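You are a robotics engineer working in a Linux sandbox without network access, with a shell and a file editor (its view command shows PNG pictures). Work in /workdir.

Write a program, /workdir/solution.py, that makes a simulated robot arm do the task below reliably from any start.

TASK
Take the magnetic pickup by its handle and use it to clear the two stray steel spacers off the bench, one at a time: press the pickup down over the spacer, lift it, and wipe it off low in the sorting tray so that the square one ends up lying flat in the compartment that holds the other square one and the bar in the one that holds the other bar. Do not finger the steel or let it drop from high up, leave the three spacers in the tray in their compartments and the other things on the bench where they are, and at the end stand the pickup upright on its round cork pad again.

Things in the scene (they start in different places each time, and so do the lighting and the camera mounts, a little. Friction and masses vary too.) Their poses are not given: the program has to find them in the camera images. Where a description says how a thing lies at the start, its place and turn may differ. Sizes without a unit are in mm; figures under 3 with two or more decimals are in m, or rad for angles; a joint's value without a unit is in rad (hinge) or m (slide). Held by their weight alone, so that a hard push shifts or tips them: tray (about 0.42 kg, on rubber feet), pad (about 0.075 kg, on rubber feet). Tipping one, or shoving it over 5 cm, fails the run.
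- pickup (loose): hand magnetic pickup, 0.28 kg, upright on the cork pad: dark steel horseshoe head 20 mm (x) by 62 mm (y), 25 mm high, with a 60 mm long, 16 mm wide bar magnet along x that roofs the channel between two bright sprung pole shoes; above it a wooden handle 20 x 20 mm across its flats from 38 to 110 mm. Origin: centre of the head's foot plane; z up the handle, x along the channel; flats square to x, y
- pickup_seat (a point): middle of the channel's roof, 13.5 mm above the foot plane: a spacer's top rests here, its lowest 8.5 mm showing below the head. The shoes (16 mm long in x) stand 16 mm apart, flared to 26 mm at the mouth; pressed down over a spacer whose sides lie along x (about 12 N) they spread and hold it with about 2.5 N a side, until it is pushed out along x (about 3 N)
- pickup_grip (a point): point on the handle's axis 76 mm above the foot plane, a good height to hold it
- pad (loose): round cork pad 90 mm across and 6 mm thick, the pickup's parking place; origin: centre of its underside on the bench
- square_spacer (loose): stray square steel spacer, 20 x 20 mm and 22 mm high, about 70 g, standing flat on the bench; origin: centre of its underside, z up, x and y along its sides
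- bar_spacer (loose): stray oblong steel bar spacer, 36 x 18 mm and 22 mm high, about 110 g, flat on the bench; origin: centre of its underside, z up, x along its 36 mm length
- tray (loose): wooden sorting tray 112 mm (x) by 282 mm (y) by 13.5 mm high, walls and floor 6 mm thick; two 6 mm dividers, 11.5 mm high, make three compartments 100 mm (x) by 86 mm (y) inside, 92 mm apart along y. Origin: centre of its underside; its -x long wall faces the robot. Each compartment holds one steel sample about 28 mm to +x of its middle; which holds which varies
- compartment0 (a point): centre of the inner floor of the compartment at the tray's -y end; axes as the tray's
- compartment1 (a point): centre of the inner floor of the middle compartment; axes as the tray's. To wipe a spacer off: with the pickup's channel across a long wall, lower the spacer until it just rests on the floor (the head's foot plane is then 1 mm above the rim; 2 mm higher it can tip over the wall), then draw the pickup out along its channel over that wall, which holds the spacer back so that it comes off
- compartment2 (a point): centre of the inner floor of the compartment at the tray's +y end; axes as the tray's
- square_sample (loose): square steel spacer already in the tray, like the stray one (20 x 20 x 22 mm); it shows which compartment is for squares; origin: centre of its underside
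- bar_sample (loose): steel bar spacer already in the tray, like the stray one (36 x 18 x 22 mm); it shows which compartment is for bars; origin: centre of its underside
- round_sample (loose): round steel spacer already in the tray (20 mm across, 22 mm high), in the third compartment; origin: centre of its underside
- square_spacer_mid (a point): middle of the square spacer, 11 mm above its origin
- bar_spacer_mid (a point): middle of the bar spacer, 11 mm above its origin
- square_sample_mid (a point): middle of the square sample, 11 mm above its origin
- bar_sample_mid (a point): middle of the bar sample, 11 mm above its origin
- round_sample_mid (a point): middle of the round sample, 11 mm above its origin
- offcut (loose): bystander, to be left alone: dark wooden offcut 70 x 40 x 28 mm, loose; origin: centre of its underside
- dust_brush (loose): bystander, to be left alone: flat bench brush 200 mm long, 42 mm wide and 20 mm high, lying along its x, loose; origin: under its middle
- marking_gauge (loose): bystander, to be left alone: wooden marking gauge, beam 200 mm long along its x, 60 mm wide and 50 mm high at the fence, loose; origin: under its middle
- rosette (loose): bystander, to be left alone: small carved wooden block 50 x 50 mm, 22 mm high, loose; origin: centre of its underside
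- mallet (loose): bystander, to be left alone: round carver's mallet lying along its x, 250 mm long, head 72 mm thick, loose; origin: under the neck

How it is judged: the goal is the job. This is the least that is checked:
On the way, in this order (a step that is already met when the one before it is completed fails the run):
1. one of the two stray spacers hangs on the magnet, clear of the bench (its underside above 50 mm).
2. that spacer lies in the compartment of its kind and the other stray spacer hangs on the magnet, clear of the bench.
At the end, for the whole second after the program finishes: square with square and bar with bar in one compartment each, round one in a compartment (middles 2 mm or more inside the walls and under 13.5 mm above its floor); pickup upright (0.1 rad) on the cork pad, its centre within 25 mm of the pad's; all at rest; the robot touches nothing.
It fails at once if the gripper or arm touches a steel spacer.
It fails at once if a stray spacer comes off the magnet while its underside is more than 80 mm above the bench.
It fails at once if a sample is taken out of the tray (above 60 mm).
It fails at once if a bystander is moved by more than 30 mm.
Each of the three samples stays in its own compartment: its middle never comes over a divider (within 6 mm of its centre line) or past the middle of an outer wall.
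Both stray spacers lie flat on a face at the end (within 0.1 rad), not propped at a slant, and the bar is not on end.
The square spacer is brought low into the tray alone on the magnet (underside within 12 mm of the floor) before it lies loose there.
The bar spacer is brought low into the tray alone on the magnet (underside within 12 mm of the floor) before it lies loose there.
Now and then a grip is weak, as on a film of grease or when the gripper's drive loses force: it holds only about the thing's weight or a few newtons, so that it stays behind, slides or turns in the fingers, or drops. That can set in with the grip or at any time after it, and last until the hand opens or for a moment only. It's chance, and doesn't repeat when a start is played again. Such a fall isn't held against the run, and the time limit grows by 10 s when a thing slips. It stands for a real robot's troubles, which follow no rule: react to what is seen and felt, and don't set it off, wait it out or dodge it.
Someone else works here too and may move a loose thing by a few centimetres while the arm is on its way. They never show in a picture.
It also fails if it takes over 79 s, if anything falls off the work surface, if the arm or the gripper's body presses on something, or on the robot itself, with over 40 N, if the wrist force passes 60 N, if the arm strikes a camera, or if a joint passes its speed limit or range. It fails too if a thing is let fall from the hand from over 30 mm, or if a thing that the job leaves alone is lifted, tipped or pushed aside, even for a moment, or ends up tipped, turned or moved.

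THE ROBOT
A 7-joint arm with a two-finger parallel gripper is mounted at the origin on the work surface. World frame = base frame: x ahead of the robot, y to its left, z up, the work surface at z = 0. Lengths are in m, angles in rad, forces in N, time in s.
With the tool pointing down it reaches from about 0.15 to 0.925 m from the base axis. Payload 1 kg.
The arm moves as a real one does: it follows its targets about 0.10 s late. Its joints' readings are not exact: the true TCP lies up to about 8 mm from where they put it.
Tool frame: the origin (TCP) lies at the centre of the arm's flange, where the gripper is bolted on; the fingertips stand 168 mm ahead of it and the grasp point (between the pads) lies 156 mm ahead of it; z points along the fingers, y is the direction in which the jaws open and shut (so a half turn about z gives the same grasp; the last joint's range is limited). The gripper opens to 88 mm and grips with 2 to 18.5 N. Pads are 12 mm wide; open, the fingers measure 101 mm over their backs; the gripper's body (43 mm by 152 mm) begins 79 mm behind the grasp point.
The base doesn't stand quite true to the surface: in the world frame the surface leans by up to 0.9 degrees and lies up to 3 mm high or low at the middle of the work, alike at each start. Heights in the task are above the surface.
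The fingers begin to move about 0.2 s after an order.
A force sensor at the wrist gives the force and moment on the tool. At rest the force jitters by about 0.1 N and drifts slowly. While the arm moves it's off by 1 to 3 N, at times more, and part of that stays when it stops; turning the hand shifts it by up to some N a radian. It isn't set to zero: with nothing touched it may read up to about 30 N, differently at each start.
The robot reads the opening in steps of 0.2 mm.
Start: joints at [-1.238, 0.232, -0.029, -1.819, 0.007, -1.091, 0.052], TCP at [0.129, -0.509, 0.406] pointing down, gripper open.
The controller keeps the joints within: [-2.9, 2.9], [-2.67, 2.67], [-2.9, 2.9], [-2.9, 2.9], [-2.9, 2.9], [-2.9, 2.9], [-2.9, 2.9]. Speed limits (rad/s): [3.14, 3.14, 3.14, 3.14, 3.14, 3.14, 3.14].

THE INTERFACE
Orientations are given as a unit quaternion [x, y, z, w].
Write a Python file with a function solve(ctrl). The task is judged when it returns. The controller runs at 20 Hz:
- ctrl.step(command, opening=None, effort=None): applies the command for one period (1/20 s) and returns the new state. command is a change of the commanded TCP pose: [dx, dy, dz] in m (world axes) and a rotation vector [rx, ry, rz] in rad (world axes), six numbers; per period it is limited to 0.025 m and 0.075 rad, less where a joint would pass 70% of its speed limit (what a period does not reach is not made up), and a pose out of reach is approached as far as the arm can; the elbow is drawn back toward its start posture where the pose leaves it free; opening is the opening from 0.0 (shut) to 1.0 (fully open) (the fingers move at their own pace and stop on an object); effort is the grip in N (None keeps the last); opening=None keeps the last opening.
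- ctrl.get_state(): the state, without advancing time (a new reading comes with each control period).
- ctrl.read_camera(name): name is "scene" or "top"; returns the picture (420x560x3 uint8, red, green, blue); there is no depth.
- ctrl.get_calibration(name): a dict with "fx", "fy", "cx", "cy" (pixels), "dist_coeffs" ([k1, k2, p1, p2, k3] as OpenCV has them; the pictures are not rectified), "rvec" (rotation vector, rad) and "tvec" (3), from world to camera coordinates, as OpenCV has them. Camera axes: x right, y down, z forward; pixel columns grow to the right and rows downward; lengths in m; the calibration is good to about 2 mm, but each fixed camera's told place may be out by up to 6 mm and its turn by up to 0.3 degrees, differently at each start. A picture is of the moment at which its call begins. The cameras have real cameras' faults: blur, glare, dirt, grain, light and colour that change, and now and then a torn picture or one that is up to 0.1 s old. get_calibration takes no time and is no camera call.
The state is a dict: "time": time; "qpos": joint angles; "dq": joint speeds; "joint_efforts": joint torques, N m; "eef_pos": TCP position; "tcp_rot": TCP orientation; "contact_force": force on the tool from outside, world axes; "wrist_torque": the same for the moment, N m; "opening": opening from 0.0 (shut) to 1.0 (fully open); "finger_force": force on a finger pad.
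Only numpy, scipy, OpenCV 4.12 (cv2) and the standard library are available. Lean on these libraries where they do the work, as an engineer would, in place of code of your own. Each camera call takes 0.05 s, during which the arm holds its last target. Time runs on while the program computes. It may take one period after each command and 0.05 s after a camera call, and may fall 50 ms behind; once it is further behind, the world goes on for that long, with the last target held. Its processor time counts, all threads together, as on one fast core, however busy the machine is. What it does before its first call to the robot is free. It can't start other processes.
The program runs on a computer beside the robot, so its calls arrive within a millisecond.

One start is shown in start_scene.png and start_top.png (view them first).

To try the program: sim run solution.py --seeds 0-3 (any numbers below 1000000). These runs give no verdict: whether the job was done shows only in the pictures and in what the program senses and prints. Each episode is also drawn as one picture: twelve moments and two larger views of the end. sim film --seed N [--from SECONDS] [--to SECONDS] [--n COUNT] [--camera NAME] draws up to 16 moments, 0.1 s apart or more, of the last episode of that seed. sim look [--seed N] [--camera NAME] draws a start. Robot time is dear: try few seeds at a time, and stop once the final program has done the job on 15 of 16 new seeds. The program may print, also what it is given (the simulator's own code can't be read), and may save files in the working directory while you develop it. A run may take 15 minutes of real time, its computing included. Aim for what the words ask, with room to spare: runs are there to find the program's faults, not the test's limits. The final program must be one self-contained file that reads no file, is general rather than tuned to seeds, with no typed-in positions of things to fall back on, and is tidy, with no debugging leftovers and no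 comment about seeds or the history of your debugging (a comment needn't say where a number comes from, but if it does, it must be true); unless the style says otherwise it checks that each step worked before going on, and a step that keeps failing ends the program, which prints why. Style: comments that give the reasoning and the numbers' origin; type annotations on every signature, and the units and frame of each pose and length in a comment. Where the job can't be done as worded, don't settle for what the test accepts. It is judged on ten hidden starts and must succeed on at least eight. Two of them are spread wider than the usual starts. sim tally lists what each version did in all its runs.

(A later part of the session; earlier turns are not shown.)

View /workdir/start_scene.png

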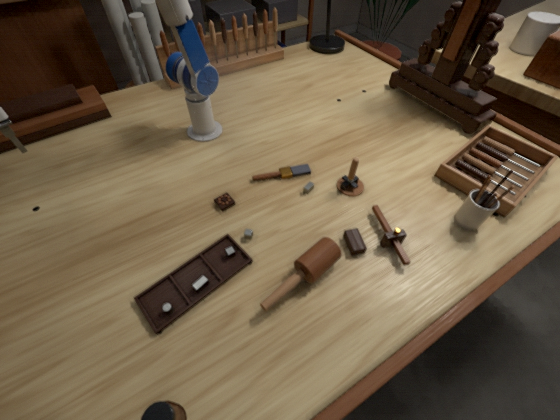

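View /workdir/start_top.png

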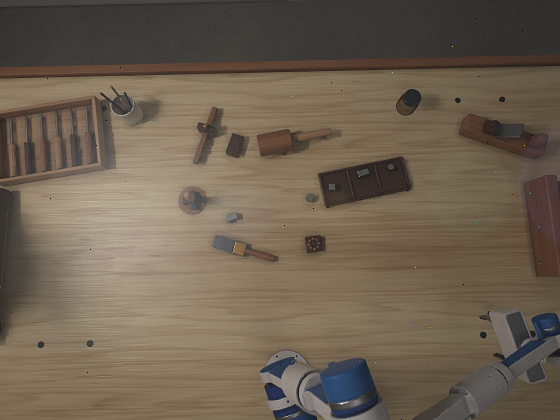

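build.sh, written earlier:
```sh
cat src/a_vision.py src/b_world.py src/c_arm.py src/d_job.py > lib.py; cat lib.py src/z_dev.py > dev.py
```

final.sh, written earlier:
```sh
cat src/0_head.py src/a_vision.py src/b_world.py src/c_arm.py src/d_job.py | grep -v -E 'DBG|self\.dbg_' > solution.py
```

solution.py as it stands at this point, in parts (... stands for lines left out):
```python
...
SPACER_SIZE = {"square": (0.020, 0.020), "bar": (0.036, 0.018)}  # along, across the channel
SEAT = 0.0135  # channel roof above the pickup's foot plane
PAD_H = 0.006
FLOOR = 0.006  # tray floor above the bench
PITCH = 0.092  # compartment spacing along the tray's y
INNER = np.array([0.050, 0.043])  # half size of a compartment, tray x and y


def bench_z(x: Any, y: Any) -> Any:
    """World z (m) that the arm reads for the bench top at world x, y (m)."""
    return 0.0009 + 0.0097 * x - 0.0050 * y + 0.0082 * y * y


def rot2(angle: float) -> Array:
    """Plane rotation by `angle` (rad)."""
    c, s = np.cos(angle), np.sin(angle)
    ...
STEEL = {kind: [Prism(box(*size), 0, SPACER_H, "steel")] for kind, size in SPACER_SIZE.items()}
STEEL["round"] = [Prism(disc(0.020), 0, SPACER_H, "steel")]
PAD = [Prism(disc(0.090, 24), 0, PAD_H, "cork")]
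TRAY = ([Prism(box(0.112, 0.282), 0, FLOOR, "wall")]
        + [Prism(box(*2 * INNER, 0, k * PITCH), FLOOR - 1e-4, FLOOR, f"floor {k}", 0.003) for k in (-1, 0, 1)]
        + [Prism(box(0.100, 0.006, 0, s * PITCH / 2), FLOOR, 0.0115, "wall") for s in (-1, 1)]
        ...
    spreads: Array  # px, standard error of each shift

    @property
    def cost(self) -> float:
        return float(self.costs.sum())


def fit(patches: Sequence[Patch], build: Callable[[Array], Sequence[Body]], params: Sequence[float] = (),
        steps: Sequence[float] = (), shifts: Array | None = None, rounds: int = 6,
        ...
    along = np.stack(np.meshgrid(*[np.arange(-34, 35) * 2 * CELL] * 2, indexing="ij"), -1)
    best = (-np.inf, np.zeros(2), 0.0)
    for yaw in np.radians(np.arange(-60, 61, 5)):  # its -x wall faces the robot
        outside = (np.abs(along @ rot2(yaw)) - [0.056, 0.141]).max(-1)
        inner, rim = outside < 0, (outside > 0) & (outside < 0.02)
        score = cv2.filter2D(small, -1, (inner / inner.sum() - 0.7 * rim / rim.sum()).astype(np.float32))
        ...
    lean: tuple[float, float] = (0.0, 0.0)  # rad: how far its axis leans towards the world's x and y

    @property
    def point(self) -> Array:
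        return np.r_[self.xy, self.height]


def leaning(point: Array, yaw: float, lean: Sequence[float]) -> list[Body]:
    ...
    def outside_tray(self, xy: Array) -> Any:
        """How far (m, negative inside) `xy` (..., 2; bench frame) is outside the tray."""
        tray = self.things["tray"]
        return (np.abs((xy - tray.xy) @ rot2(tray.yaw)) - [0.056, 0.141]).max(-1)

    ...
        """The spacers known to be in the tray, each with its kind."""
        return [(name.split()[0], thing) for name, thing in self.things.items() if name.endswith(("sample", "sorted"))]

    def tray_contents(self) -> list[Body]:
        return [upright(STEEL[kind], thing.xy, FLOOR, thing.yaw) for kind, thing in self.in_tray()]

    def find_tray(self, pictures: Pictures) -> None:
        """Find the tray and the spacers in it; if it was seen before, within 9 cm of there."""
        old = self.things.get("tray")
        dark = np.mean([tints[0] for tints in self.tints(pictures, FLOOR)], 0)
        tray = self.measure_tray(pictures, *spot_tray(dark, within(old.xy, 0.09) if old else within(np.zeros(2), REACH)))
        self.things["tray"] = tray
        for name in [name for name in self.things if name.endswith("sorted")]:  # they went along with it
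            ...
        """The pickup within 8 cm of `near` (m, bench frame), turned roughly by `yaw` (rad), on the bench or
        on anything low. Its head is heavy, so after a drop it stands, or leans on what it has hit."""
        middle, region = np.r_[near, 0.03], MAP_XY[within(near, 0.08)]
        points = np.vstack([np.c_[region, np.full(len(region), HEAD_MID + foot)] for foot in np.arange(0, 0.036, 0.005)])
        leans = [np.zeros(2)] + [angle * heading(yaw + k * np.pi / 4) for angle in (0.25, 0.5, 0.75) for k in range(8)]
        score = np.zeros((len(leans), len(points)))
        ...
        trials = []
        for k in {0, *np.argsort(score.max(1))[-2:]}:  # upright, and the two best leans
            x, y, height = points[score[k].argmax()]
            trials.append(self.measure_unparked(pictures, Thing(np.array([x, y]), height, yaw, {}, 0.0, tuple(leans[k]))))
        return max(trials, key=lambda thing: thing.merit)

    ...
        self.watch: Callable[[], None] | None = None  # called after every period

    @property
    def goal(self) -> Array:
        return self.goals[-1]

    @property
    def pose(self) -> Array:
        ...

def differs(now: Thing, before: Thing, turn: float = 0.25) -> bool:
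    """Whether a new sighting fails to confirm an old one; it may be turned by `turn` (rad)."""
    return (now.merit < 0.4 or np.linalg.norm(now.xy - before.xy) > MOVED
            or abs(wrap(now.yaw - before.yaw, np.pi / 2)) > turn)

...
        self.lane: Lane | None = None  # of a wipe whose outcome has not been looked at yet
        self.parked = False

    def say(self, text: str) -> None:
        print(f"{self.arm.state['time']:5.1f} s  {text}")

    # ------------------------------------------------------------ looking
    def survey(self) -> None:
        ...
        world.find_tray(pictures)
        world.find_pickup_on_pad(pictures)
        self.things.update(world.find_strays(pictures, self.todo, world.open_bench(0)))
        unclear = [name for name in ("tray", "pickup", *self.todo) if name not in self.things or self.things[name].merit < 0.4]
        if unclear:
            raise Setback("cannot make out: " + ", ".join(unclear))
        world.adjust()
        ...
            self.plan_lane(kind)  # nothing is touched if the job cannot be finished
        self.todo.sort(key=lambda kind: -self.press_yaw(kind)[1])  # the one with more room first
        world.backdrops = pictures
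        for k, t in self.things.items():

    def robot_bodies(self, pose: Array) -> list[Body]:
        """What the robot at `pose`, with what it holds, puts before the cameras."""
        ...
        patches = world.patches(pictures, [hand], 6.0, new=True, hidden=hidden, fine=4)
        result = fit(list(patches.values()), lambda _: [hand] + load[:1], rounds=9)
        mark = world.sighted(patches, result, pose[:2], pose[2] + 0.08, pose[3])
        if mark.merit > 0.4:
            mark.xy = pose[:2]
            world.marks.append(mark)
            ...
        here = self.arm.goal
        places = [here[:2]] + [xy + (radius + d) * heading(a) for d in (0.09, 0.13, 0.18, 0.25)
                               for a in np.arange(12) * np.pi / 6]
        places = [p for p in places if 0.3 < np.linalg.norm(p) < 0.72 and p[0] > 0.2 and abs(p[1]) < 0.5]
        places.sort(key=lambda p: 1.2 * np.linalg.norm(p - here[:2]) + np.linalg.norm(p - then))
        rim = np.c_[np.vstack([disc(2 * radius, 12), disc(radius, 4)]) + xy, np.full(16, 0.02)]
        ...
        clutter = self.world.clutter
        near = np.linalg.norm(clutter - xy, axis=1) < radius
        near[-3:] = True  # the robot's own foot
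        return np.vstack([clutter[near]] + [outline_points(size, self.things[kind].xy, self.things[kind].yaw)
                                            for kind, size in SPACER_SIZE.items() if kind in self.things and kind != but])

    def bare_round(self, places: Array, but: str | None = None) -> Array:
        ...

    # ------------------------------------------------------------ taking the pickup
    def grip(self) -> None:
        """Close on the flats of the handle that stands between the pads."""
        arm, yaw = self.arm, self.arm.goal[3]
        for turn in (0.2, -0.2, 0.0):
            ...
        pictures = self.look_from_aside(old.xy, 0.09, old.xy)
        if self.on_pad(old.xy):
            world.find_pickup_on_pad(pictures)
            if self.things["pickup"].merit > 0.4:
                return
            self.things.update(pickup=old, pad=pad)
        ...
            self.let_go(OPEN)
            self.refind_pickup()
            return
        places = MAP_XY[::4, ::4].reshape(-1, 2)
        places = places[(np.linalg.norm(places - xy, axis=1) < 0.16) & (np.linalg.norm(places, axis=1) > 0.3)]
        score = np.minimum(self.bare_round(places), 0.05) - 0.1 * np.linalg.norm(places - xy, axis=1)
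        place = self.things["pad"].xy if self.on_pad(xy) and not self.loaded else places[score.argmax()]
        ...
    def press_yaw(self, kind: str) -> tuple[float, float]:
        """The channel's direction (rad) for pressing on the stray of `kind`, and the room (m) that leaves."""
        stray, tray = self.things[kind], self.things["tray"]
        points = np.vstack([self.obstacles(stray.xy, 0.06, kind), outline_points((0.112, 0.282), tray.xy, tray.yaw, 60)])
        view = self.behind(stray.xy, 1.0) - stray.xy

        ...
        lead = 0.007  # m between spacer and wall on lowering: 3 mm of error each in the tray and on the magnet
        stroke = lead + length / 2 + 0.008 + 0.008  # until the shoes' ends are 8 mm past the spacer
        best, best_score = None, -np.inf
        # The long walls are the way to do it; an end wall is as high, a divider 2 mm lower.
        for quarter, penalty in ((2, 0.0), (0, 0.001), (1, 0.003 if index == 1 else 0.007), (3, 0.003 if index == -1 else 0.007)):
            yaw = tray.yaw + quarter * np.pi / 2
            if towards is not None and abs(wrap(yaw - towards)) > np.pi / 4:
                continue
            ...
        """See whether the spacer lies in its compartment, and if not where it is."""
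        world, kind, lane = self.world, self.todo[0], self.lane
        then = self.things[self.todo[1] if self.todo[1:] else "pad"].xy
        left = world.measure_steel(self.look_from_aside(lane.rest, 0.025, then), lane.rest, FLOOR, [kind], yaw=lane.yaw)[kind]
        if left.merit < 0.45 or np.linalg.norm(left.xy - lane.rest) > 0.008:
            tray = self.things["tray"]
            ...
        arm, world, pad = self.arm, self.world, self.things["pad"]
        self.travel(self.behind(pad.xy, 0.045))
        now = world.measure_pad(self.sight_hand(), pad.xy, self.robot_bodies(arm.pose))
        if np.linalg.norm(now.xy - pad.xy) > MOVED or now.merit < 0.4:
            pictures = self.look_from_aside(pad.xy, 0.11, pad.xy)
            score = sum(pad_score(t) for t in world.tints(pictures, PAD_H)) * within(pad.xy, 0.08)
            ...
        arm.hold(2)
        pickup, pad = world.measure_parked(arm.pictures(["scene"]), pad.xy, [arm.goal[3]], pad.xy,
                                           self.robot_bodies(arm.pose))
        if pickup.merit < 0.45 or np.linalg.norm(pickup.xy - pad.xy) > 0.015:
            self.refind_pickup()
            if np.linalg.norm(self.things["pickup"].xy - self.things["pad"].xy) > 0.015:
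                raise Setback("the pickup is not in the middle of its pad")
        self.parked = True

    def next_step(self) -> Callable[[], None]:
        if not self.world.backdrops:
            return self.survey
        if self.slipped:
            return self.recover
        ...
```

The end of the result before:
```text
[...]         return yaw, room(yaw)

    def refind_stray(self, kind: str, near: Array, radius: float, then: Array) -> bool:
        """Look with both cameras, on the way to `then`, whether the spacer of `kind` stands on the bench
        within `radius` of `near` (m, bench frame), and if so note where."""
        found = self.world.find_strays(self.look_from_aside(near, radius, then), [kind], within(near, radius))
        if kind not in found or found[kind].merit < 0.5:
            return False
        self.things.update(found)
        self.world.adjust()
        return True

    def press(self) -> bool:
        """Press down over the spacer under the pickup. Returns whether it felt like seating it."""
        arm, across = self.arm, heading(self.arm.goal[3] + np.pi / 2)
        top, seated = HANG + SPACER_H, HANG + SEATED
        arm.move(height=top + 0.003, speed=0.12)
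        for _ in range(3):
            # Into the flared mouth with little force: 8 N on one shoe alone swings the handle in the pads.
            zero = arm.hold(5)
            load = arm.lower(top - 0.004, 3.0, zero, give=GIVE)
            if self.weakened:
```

```bash
cd /workdir; python3 - <<'E'
def rep(a,b):
    global s
    assert s.count(a)==1,a
    s=s.replace(a,b)
p='/workdir/src/d_job.py';s=open(p).read()
rep('for k, t in self.things.items():\n','for k, t in self.things.items():  # DBG\n')
rep('''        unclear = [name for name in ("tray", "pickup", *self.todo) if name not in self.things or self.things[name].merit < 0.4]''','''        unclear = [name for name in ("tray", "pickup", *self.todo)
                   if name not in self.things or self.things[name].merit < SEEN]''')
rep('now.merit < 0.4 or np.linalg.norm(now.xy - before.xy)','now.merit < SEEN or np.linalg.norm(now.xy - before.xy)')
rep('if mark.merit > 0.4:','if mark.merit > SEEN:')
rep('if self.things["pickup"].merit > 0.4:','if self.things["pickup"].merit > SEEN:')
rep('or now.merit < 0.4:','or now.merit < SEEN:')
rep('TRIES = 4\n','SEEN = 0.4  # least merit of a sighting; things in clear view scored 0.5 to 0.95 in trial pictures\nTRIES = 4  # failures of one step in a row that end the program\n')
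rep('''        return np.vstack([clutter[near]] + [outline_points(size, self.things[kind].xy, self.things[kind].yaw)
                                            for kind, size in SPACER_SIZE.items() if kind in self.things and kind != but])''','''        strays = [outline_points(size, self.things[kind].xy, self.things[kind].yaw)
                  for kind, size in SPACER_SIZE.items() if kind in self.things and kind != but]
        return np.vstack([clutter[near]] + strays)''')
rep('''        points = np.vstack([self.obstacles(stray.xy, 0.06, kind), outline_points((0.112, 0.282), tray.xy, tray.yaw, 60)])''','''        points = np.vstack([self.obstacles(stray.xy, 0.06, kind), outline_points(TRAY_SIZE, tray.xy, tray.yaw, 60)])''')
rep('''        # The long walls are the way to do it; an end wall is as high, a divider 2 mm lower.
        for quarter, penalty in ((2, 0.0), (0, 0.001), (1, 0.003 if index == 1 else 0.007), (3, 0.003 if index == -1 else 0.007)):
''','''        # The long walls are the way to do it; an end wall is as high, a divider 2 mm lower. So each
        # direction, in quarter turns from the tray's x, has a penalty (m of room).
        penalties = {2: 0.0, 0: 0.001, 1: 0.003 if index == 1 else 0.007, 3: 0.003 if index == -1 else 0.007}
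        for quarter, penalty in penalties.items():
''')
rep('''        left = world.measure_steel(self.look_from_aside(lane.rest, 0.025, then), lane.rest, FLOOR, [kind], yaw=lane.yaw)[kind]''','''        pictures = self.look_from_aside(lane.rest, 0.025, then)
        left = world.measure_steel(pictures, lane.rest, FLOOR, [kind], yaw=lane.yaw)[kind]''')
rep('''    def say(self, text: str) -> None:
''','''    def say(self, text: str) -> None:
        """Print `text` with the time."""
''')
rep('''    def next_step(self) -> Callable[[], None]:
''','''    def next_step(self) -> Callable[[], None]:
        """The step that the present state calls for."""
''')
rep('''        """Close on the flats of the handle that stands between the pads."""''','''        """Close on the flats of the handle that stands between the pads: 20 mm apart, they read 19.7 to 19.9."""''')
rep('''        places = MAP_XY[::4, ::4].reshape(-1, 2)
''','''        places = MAP_XY[::4, ::4].reshape(-1, 2)  # the head needs 33 mm of bare bench round it; 50 are sought
''')
rep('''        places = [p for p in places if 0.3 <''','''        # Well within reach, and short of the racks and tools at the bench's edges.
        places = [p for p in places if 0.3 <''')
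rep('''        if np.linalg.norm(now.xy - pad.xy) > MOVED''','''        if np.linalg.norm(now.xy - pad.xy) > MOVED''')
rep('''        if pickup.merit < 0.45 or np.linalg.norm(pickup.xy - pad.xy) > 0.015:
''','''        if pickup.merit < 0.45 or np.linalg.norm(pickup.xy - pad.xy) > 0.015:  # 10 mm inside what is asked
''')
open(p,'w').write(s)
p='/workdir/src/a_vision.py';s=open(p).read()
rep('''    """World z (m) that the arm reads for the bench top at world x, y (m)."""''','''    """World z (m) that the arm reads for the bench top at world x, y (m).

    The base's lean and the joints' errors are alike at each start. This is a fit, good to 0.3 mm, to
    eleven fingertip touches of the bench.
    """''')
rep('FLOOR = 0.006','TRAY_SIZE = np.array([0.112, 0.282])  # outside, tray x and y\nFLOOR = 0.006')
rep('Prism(box(0.112, 0.282), 0, FLOOR','Prism(box(*TRAY_SIZE), 0, FLOOR')
rep('- [0.056, 0.141]).max(-1)','- TRAY_SIZE / 2).max(-1)')
rep('''    @property
    def cost(self) -> float:
''','''    @property
    def cost(self) -> float:
        """Cost over all patches."""
''')
open(p,'w').write(s)
p='/workdir/src/b_world.py';s=open(p).read()
rep('- [0.056, 0.141]).max(-1)','- TRAY_SIZE / 2).max(-1)')
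rep('''    def point(self) -> Array:
''','''    def point(self) -> Array:
        """The point (m, bench frame) that `sights` refer to."""
''')
rep('''    def tray_contents(self) -> list[Body]:
''','''    def tray_contents(self) -> list[Body]:
        """The spacers known to be in the tray, as bodies."""
''')
rep('''        tray = self.measure_tray(pictures, *spot_tray(dark, within(old.xy, 0.09) if old else within(np.zeros(2), REACH)))''','''        region = within(old.xy, 0.09) if old else within(np.zeros(2), REACH)
        tray = self.measure_tray(pictures, *spot_tray(dark, region))''')
rep('''        points = np.vstack([np.c_[region, np.full(len(region), HEAD_MID + foot)] for foot in np.arange(0, 0.036, 0.005)])''','''        heights = HEAD_MID + np.arange(0, 0.036, 0.005)  # m, bench frame: up to standing on a spacer in the tray
        points = np.vstack([np.c_[region, np.full(len(region), height)] for height in heights])''')
rep('''            trials.append(self.measure_unparked(pictures, Thing(np.array([x, y]), height, yaw, {}, 0.0, tuple(leans[k]))))''','''            guess = Thing(np.array([x, y]), height, yaw, {}, 0.0, tuple(leans[k]))
            trials.append(self.measure_unparked(pictures, guess))''')
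open(p,'w').write(s)
p='/workdir/src/c_arm.py';s=open(p).read()
rep('''    def goal(self) -> Array:
''','''    def goal(self) -> Array:
        """The pose last asked for."""
''')
open(p,'w').write(s)
E
sh final.sh; sh build.sh; python3 -m pyflakes solution.py; awk 'length>120{print NR": "length}' solution.py; python3 - <<'E'
import ast
t=ast.parse(open('/workdir/solution.py').read())
for n in ast.walk(t):
    if isinstance(n,ast.FunctionDef):
        if n.returns is None or any(a.annotation is None and a.arg!='self' for a in n.args.args): print('unannotated',n.name)
names=[n.name for n in ast.walk(t) if isinstance(n,(ast.FunctionDef,ast.ClassDef))]+[x.id for n in t.body if isinstance(n,ast.Assign) for x in n.targets if isinstance(x,ast.Name)]
import re;s=open('/workdir/solution.py').read()
print([n for n in set(names) if len(re.findall(r'\b'+n+r'\b',s))<2])
E
grep -n -i -E "seed|debug|dbg|open\(" solution.py; wc -l solution.py; sed -n '/    def press(self)/,$p' solution.py
```

```text
solution.py:1408:22: local variable 'room' is assigned to but never used
['__post_init__']
1610 solution.py
    def press(self) -> bool:
        """Press down over the spacer under the pickup. Returns whether it felt like seating it."""
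        arm, across = self.arm, heading(self.arm.goal[3] + np.pi / 2)
        top, seated = HANG + SPACER_H, HANG + SEATED
        arm.move(height=top + 0.003, speed=0.12)
        for _ in range(3):
            # Into the flared mouth with little force: 8 N on one shoe alone swings the handle in the pads.
            zero = arm.hold(5)
            load = arm.lower(top - 0.004, 3.0, zero, give=GIVE)
            if self.weakened:
                return False
            if load is None or arm.pose[2] < top - 0.0025:
                break
            # A shoe stands on the spacer's top; the moment about the foot tells which.
            moment = load[3:] + np.cross((TIP + HANG) * NORMAL, load[:3])
            side = np.sign(moment[:2] @ heading(arm.goal[3]))
            arm.ease(0.002)
            arm.move(arm.goal[:2] + 0.004 * side * across)
        else:
            self.weakened = True  # it may hang lower than thought
            return False
        # The shoes snap over at up to 12 N; after that a lighter push is enough to seat it.
        arm.pushes.clear()
        load = arm.lower(seated + 0.003, 19.0, zero, 0.012, GIVE)
        if load is None:
            load = arm.lower(seated - 0.003, 9.0, zero, give=GIVE)
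        stopped = load is not None and abs(arm.pose[2] - seated) < 0.002
        # The snap shows as a sudden fall of the push: 4 N or more in trial presses, 1 N without it.
        pushes = np.array(arm.pushes + [arm.wrench[2] - zero[2]])
        snapped = (np.maximum.accumulate(pushes) - pushes).max() > 3.0 and pushes[-1] > 2.0
        arm.ease(0.001)
        self.weakened |= not stopped  # the handle has given way between the pads
        return bool(stopped or snapped)

    def pick(self) -> None:
        """Get the next stray spacer on to the magnet."""
        arm, kind = self.arm, self.todo[0]
        stray, (yaw, room) = self.things[kind], self.press_yaw(kind)
        self.travel(self.hover_place(kind), yaw)
        pictures = self.sight_hand()
        now = self.world.measure_steel(pictures, stray.xy, 0, [kind], self.robot_bodies(arm.pose), stray.yaw)[kind]
        # Stricter than elsewhere: the mouth leaves 3 mm, and the drawing can cling to a moved spacer's shadow.
        if differs(now, stray) or now.merit < 0.55 or np.linalg.norm(now.xy - stray.xy) > 0.003:
            if not self.refind_stray(kind, stray.xy, 0.08, stray.xy) or differs(self.things[kind], stray):
                raise Setback(f"the {kind} spacer is not where it was")
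            stray = self.things[kind]
            self.travel(self.hover_place(kind), self.press_yaw(kind)[0])
            self.sight_hand()
        arm.move(stray.xy - self.seat.offset)
        self.pressed = True
        self.loaded = self.press()
        if self.loaded and self.weakened:  # it stands firmly only on a seated spacer
            self.regrip(SEATED)
        self.lift()

    def check_pick(self) -> None:
        """See whether the spacer has left the bench."""
        kind = self.todo[0]
        xy = self.things[kind].xy
        # If the press did not feel right, it may have been moved since it was last seen.
        radius, then = (0.03, self.things["tray"].xy) if self.loaded else (0.08, xy)
        self.loaded = not self.refind_stray(kind, xy, radius, then)
        self.pressed = False
        if not self.loaded:
            raise Setback(f"the {kind} spacer stayed on the bench")
        del self.things[kind]

    # ------------------------------------------------------------ wiping it off in the tray
    def compartment(self, xy: Array) -> int:
        """Which compartment (-1, 0 or 1 along the tray's y) `xy` (m, bench frame) is in."""
        tray = self.things["tray"]
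        return int(np.clip(np.round(((xy - tray.xy) @ rot2(tray.yaw))[1] / PITCH), -1, 1))

    def plan_lane(self, kind: str, towards: float | None = None) -> Lane:
        """The wall and the place along it that keep the pickup farthest from the spacers in the tray.

        With `towards` (rad, world), only the wall in that direction is considered.
        """
        tray = self.things["tray"]
        length, width = SPACER_SIZE[kind]
        index = self.compartment(self.things[kind + " sample"].xy)
        middle = tray.xy + rot2(tray.yaw) @ [0, index * PITCH]
        steel = np.vstack([outline_points(SPACER_SIZE.get(k, (0.018, 0.018)), thing.xy, thing.yaw)
                           for k, thing in self.world.in_tray()])
        clutter = self.obstacles(middle, 0.12, kind)
        lead = 0.007  # m between spacer and wall on lowering: 3 mm of error each in the tray and on the magnet
        stroke = lead + length / 2 + 0.008 + 0.008  # until the shoes' ends are 8 mm past the spacer
        best, best_score = None, -np.inf
        # The long walls are the way to do it; an end wall is as high, a divider 2 mm lower. So each
        # direction, in quarter turns from the tray's x, has a penalty (m of room).
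        penalties = {2: 0.0, 0: 0.001, 1: 0.003 if index == 1 else 0.007, 3: 0.003 if index == -1 else 0.007}
        for quarter, penalty in penalties.items():
            yaw = tray.yaw + quarter * np.pi / 2
            if towards is not None and abs(wrap(yaw - towards)) > np.pi / 4:
                continue
            ahead, aside = INNER[quarter % 2], INNER[1 - quarter % 2] - width / 2 - 0.006
            for side in np.linspace(-aside, aside, 19):
                rest = middle + rot2(yaw) @ [ahead - length / 2, side]
                start = rest - lead * heading(yaw)
                beside = np.abs((steel - start) @ rot2(yaw)) - [length / 2, width / 2]
                room = min(clearance(steel, start, yaw, stroke).min(), beside.max(1).min())
                outer = clearance(clutter, start, yaw, stroke)
                score = min(room, np.sort(outer)[:3].max() + 0.003, 0.010) - penalty - 0.03 * abs(side)
                if score > best_score:
                    best, best_score = Lane(start, yaw, stroke, rest, float(room)), score
        if best.room < 0:
            raise Setback(f"the spacers in the tray leave no room to wipe off the {kind} one")
        return best

    def tray_differs(self, pictures: Pictures) -> bool:
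        """Whether the tray, or a spacer in it that the robot does not hide, shows elsewhere than it was."""
        world, tray, robot = self.world, self.things["tray"], self.robot_bodies(self.arm.pose)
        pairs = [(world.measure_tray(pictures, tray.xy, tray.yaw, robot + world.tray_contents()), tray)]
        for kind, thing in world.in_tray():
            if not covers(world.cameras["scene"], robot, np.c_[disc(0.04, 6) + thing.xy, np.full(6, thing.height)]):
                pairs.append((world.measure_steel(pictures, thing.xy, FLOOR, [kind], yaw=thing.yaw)[kind], thing))
        return abs(pairs[0][0].yaw - tray.yaw) > 0.04 or any(differs(*pair, turn=np.inf) for pair in pairs)

    def draw_off(self, lane: Lane) -> None:
        """Draw the resting pickup out over the wall."""
        arm, along = self.arm, heading(lane.yaw)
        zero, start = arm.hold(3), arm.goal
        # Slowly and evenly, so that the trim keeps the roof down on the spacer, which then cannot tip.
        for way in np.arange(0, lane.stroke, 0.018 * PERIOD):
            arm.step(start + np.r_[way * along, 0, 0])
            if -(arm.wrench - zero)[:2] @ along > 12.0:  # shoes and roof take up to 8 N: it has caught on something
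                break
        arm.hold(3)

    def wipe(self) -> None:
        """Wipe the spacer off the magnet in the compartment of its kind."""
        arm, world, kind = self.arm, self.world, self.todo[0]
        tray, lane = self.things["tray"], self.plan_lane(kind)
        # Hover at the wall that faces the robot: from there the hand hides little of the tray, and
        # the dark head shows against the light bench.
        along = ((lane.start - tray.xy) @ rot2(tray.yaw))[1]
        self.travel(tray.xy + rot2(tray.yaw) @ [-0.060, along], lane.yaw)
        pictures = self.sight_hand()
        if self.tray_differs(pictures):
            world.find_tray(self.look_from_aside(tray.xy, 0.17, tray.xy))
            lane = self.plan_lane(kind)
            self.travel(self.things["tray"].xy + rot2(tray.yaw) @ [-0.060, along], lane.yaw)
            pictures = self.sight_hand()
        tilt = self.measure_seat(pictures, arm.pose, self.seat, swing=True)[0].tilt
        lane = self.plan_lane(kind, lane.yaw)  # the sighting has corrected the cameras
        arm.move(lane.start - self.seat.offset, yaw=arm.yaw_for(lane.start, lane.yaw))
        above = self.touch_down(FLOOR + SEATED, 0.0075, gap=0.0005)  # early if it comes down on the wall
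        self.lane = lane
        if self.weakened or (above is not None and above < 0.004):
            if self.weakened or abs(tilt) > 0.045:  # so tilted, a leg 30 mm out would use up its 1 mm over the rim
                self.lane = None
                self.regrip(FLOOR + SEATED)
                self.lane = lane
            self.draw_off(lane)
            self.loaded = False
        self.lift()

    def check_wipe(self) -> None:
        """See whether the spacer lies in its compartment, and if not where it is."""
        world, kind, lane = self.world, self.todo[0], self.lane
        then = self.things[self.todo[1] if self.todo[1:] else "pad"].xy
        pictures = self.look_from_aside(lane.rest, 0.025, then)
        left = world.measure_steel(pictures, lane.rest, FLOOR, [kind], yaw=lane.yaw)[kind]
        if left.merit < 0.45 or np.linalg.norm(left.xy - lane.rest) > 0.008:
            tray = self.things["tray"]
            pictures = self.look_from_aside(tray.xy, 0.17, tray.xy)
            self.things["tray"] = world.measure_tray(pictures, tray.xy, tray.yaw, world.tray_contents())
            spot = world.bright_tops(pictures, 1, [thing for _, thing in world.in_tray()])[0]
            left = world.measure_steel(pictures, spot, FLOOR, [kind], hop=True)[kind]
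        self.lane = None
        if left.merit < 0.45 or self.compartment(left.xy) != self.compartment(lane.rest):
            self.loaded = not self.refind_stray(kind, lane.rest, 0.08, lane.rest)
            raise Slip(f"the {kind} spacer is not in its compartment")
        self.things[kind + " sorted"], self.loaded = left, False
        self.todo.pop(0)

    # ------------------------------------------------------------ putting it back
    def park(self) -> None:
        """Stand the pickup in the middle of its pad, let go and see that it stands."""
        arm, world, pad = self.arm, self.world, self.things["pad"]
        self.travel(self.behind(pad.xy, 0.045))
        now = world.measure_pad(self.sight_hand(), pad.xy, self.robot_bodies(arm.pose))
        if np.linalg.norm(now.xy - pad.xy) > MOVED or now.merit < SEEN:
            pictures = self.look_from_aside(pad.xy, 0.11, pad.xy)
            score = sum(pad_score(t) for t in world.tints(pictures, PAD_H)) * within(pad.xy, 0.08)
            trials = [world.measure_pad(pictures, xy) for xy in (pad.xy, peaks(score, 1, 0)[0][0])]
            self.things["pad"] = pad = max(trials, key=lambda thing: thing.merit)
            self.travel(pad.xy)
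            self.sight_hand()
        arm.move(pad.xy - self.seat.offset)
        above = self.touch_down(PAD_H, 0.003)
        if above is None and not self.weakened:  # a weak grip may hold too little for the touch to be felt
            self.lift()
            raise Slip("the pickup did not come to rest on the pad")
        self.let_go(OPEN)
        arm.move(height=OVER_HANDLE, speed=0.2)
        arm.hold(2)
        pickup, pad = world.measure_parked(arm.pictures(["scene"]), pad.xy, [arm.goal[3]], pad.xy,
                                           self.robot_bodies(arm.pose))
        if pickup.merit < 0.45 or np.linalg.norm(pickup.xy - pad.xy) > 0.015:  # 10 mm inside what is asked
            self.refind_pickup()
            if np.linalg.norm(self.things["pickup"].xy - self.things["pad"].xy) > 0.015:
                raise Setback("the pickup is not in the middle of its pad")
        self.parked = True

    def next_step(self) -> Callable[[], None]:
        """The step that the present state calls for."""
        if not self.world.backdrops:
            return self.survey
        if self.slipped:
            return self.recover
        if self.seat is None:
            return self.take_pickup
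        if self.pressed:
            return self.check_pick
        if self.lane:
            return self.check_wipe
        return self.wipe if self.loaded else self.pick if self.todo else self.park

    def run(self) -> None:
        """Do the steps in turn, each again if it fails, until the job is done or one keeps failing."""
        failures: Counter[str] = Counter()
        while not self.parked:
            step = self.next_step()
            try:
                step()
                failures[step.__name__] = 0
                self.say(f"{step.__name__}: done")
            except Setback as setback:
                self.slipped |= isinstance(setback, Slip)
                failures[step.__name__] += 1
                self.say(f"{step.__name__}: {setback}")
                if failures[step.__name__] >= TRIES:
                    self.say(f"giving up: {step.__name__} failed {TRIES} times")
                    return


def solve(ctrl: Any) -> None:
    """Sort the two stray spacers into the tray with the magnetic pickup, and put it back."""
    Job(ctrl).run()
```

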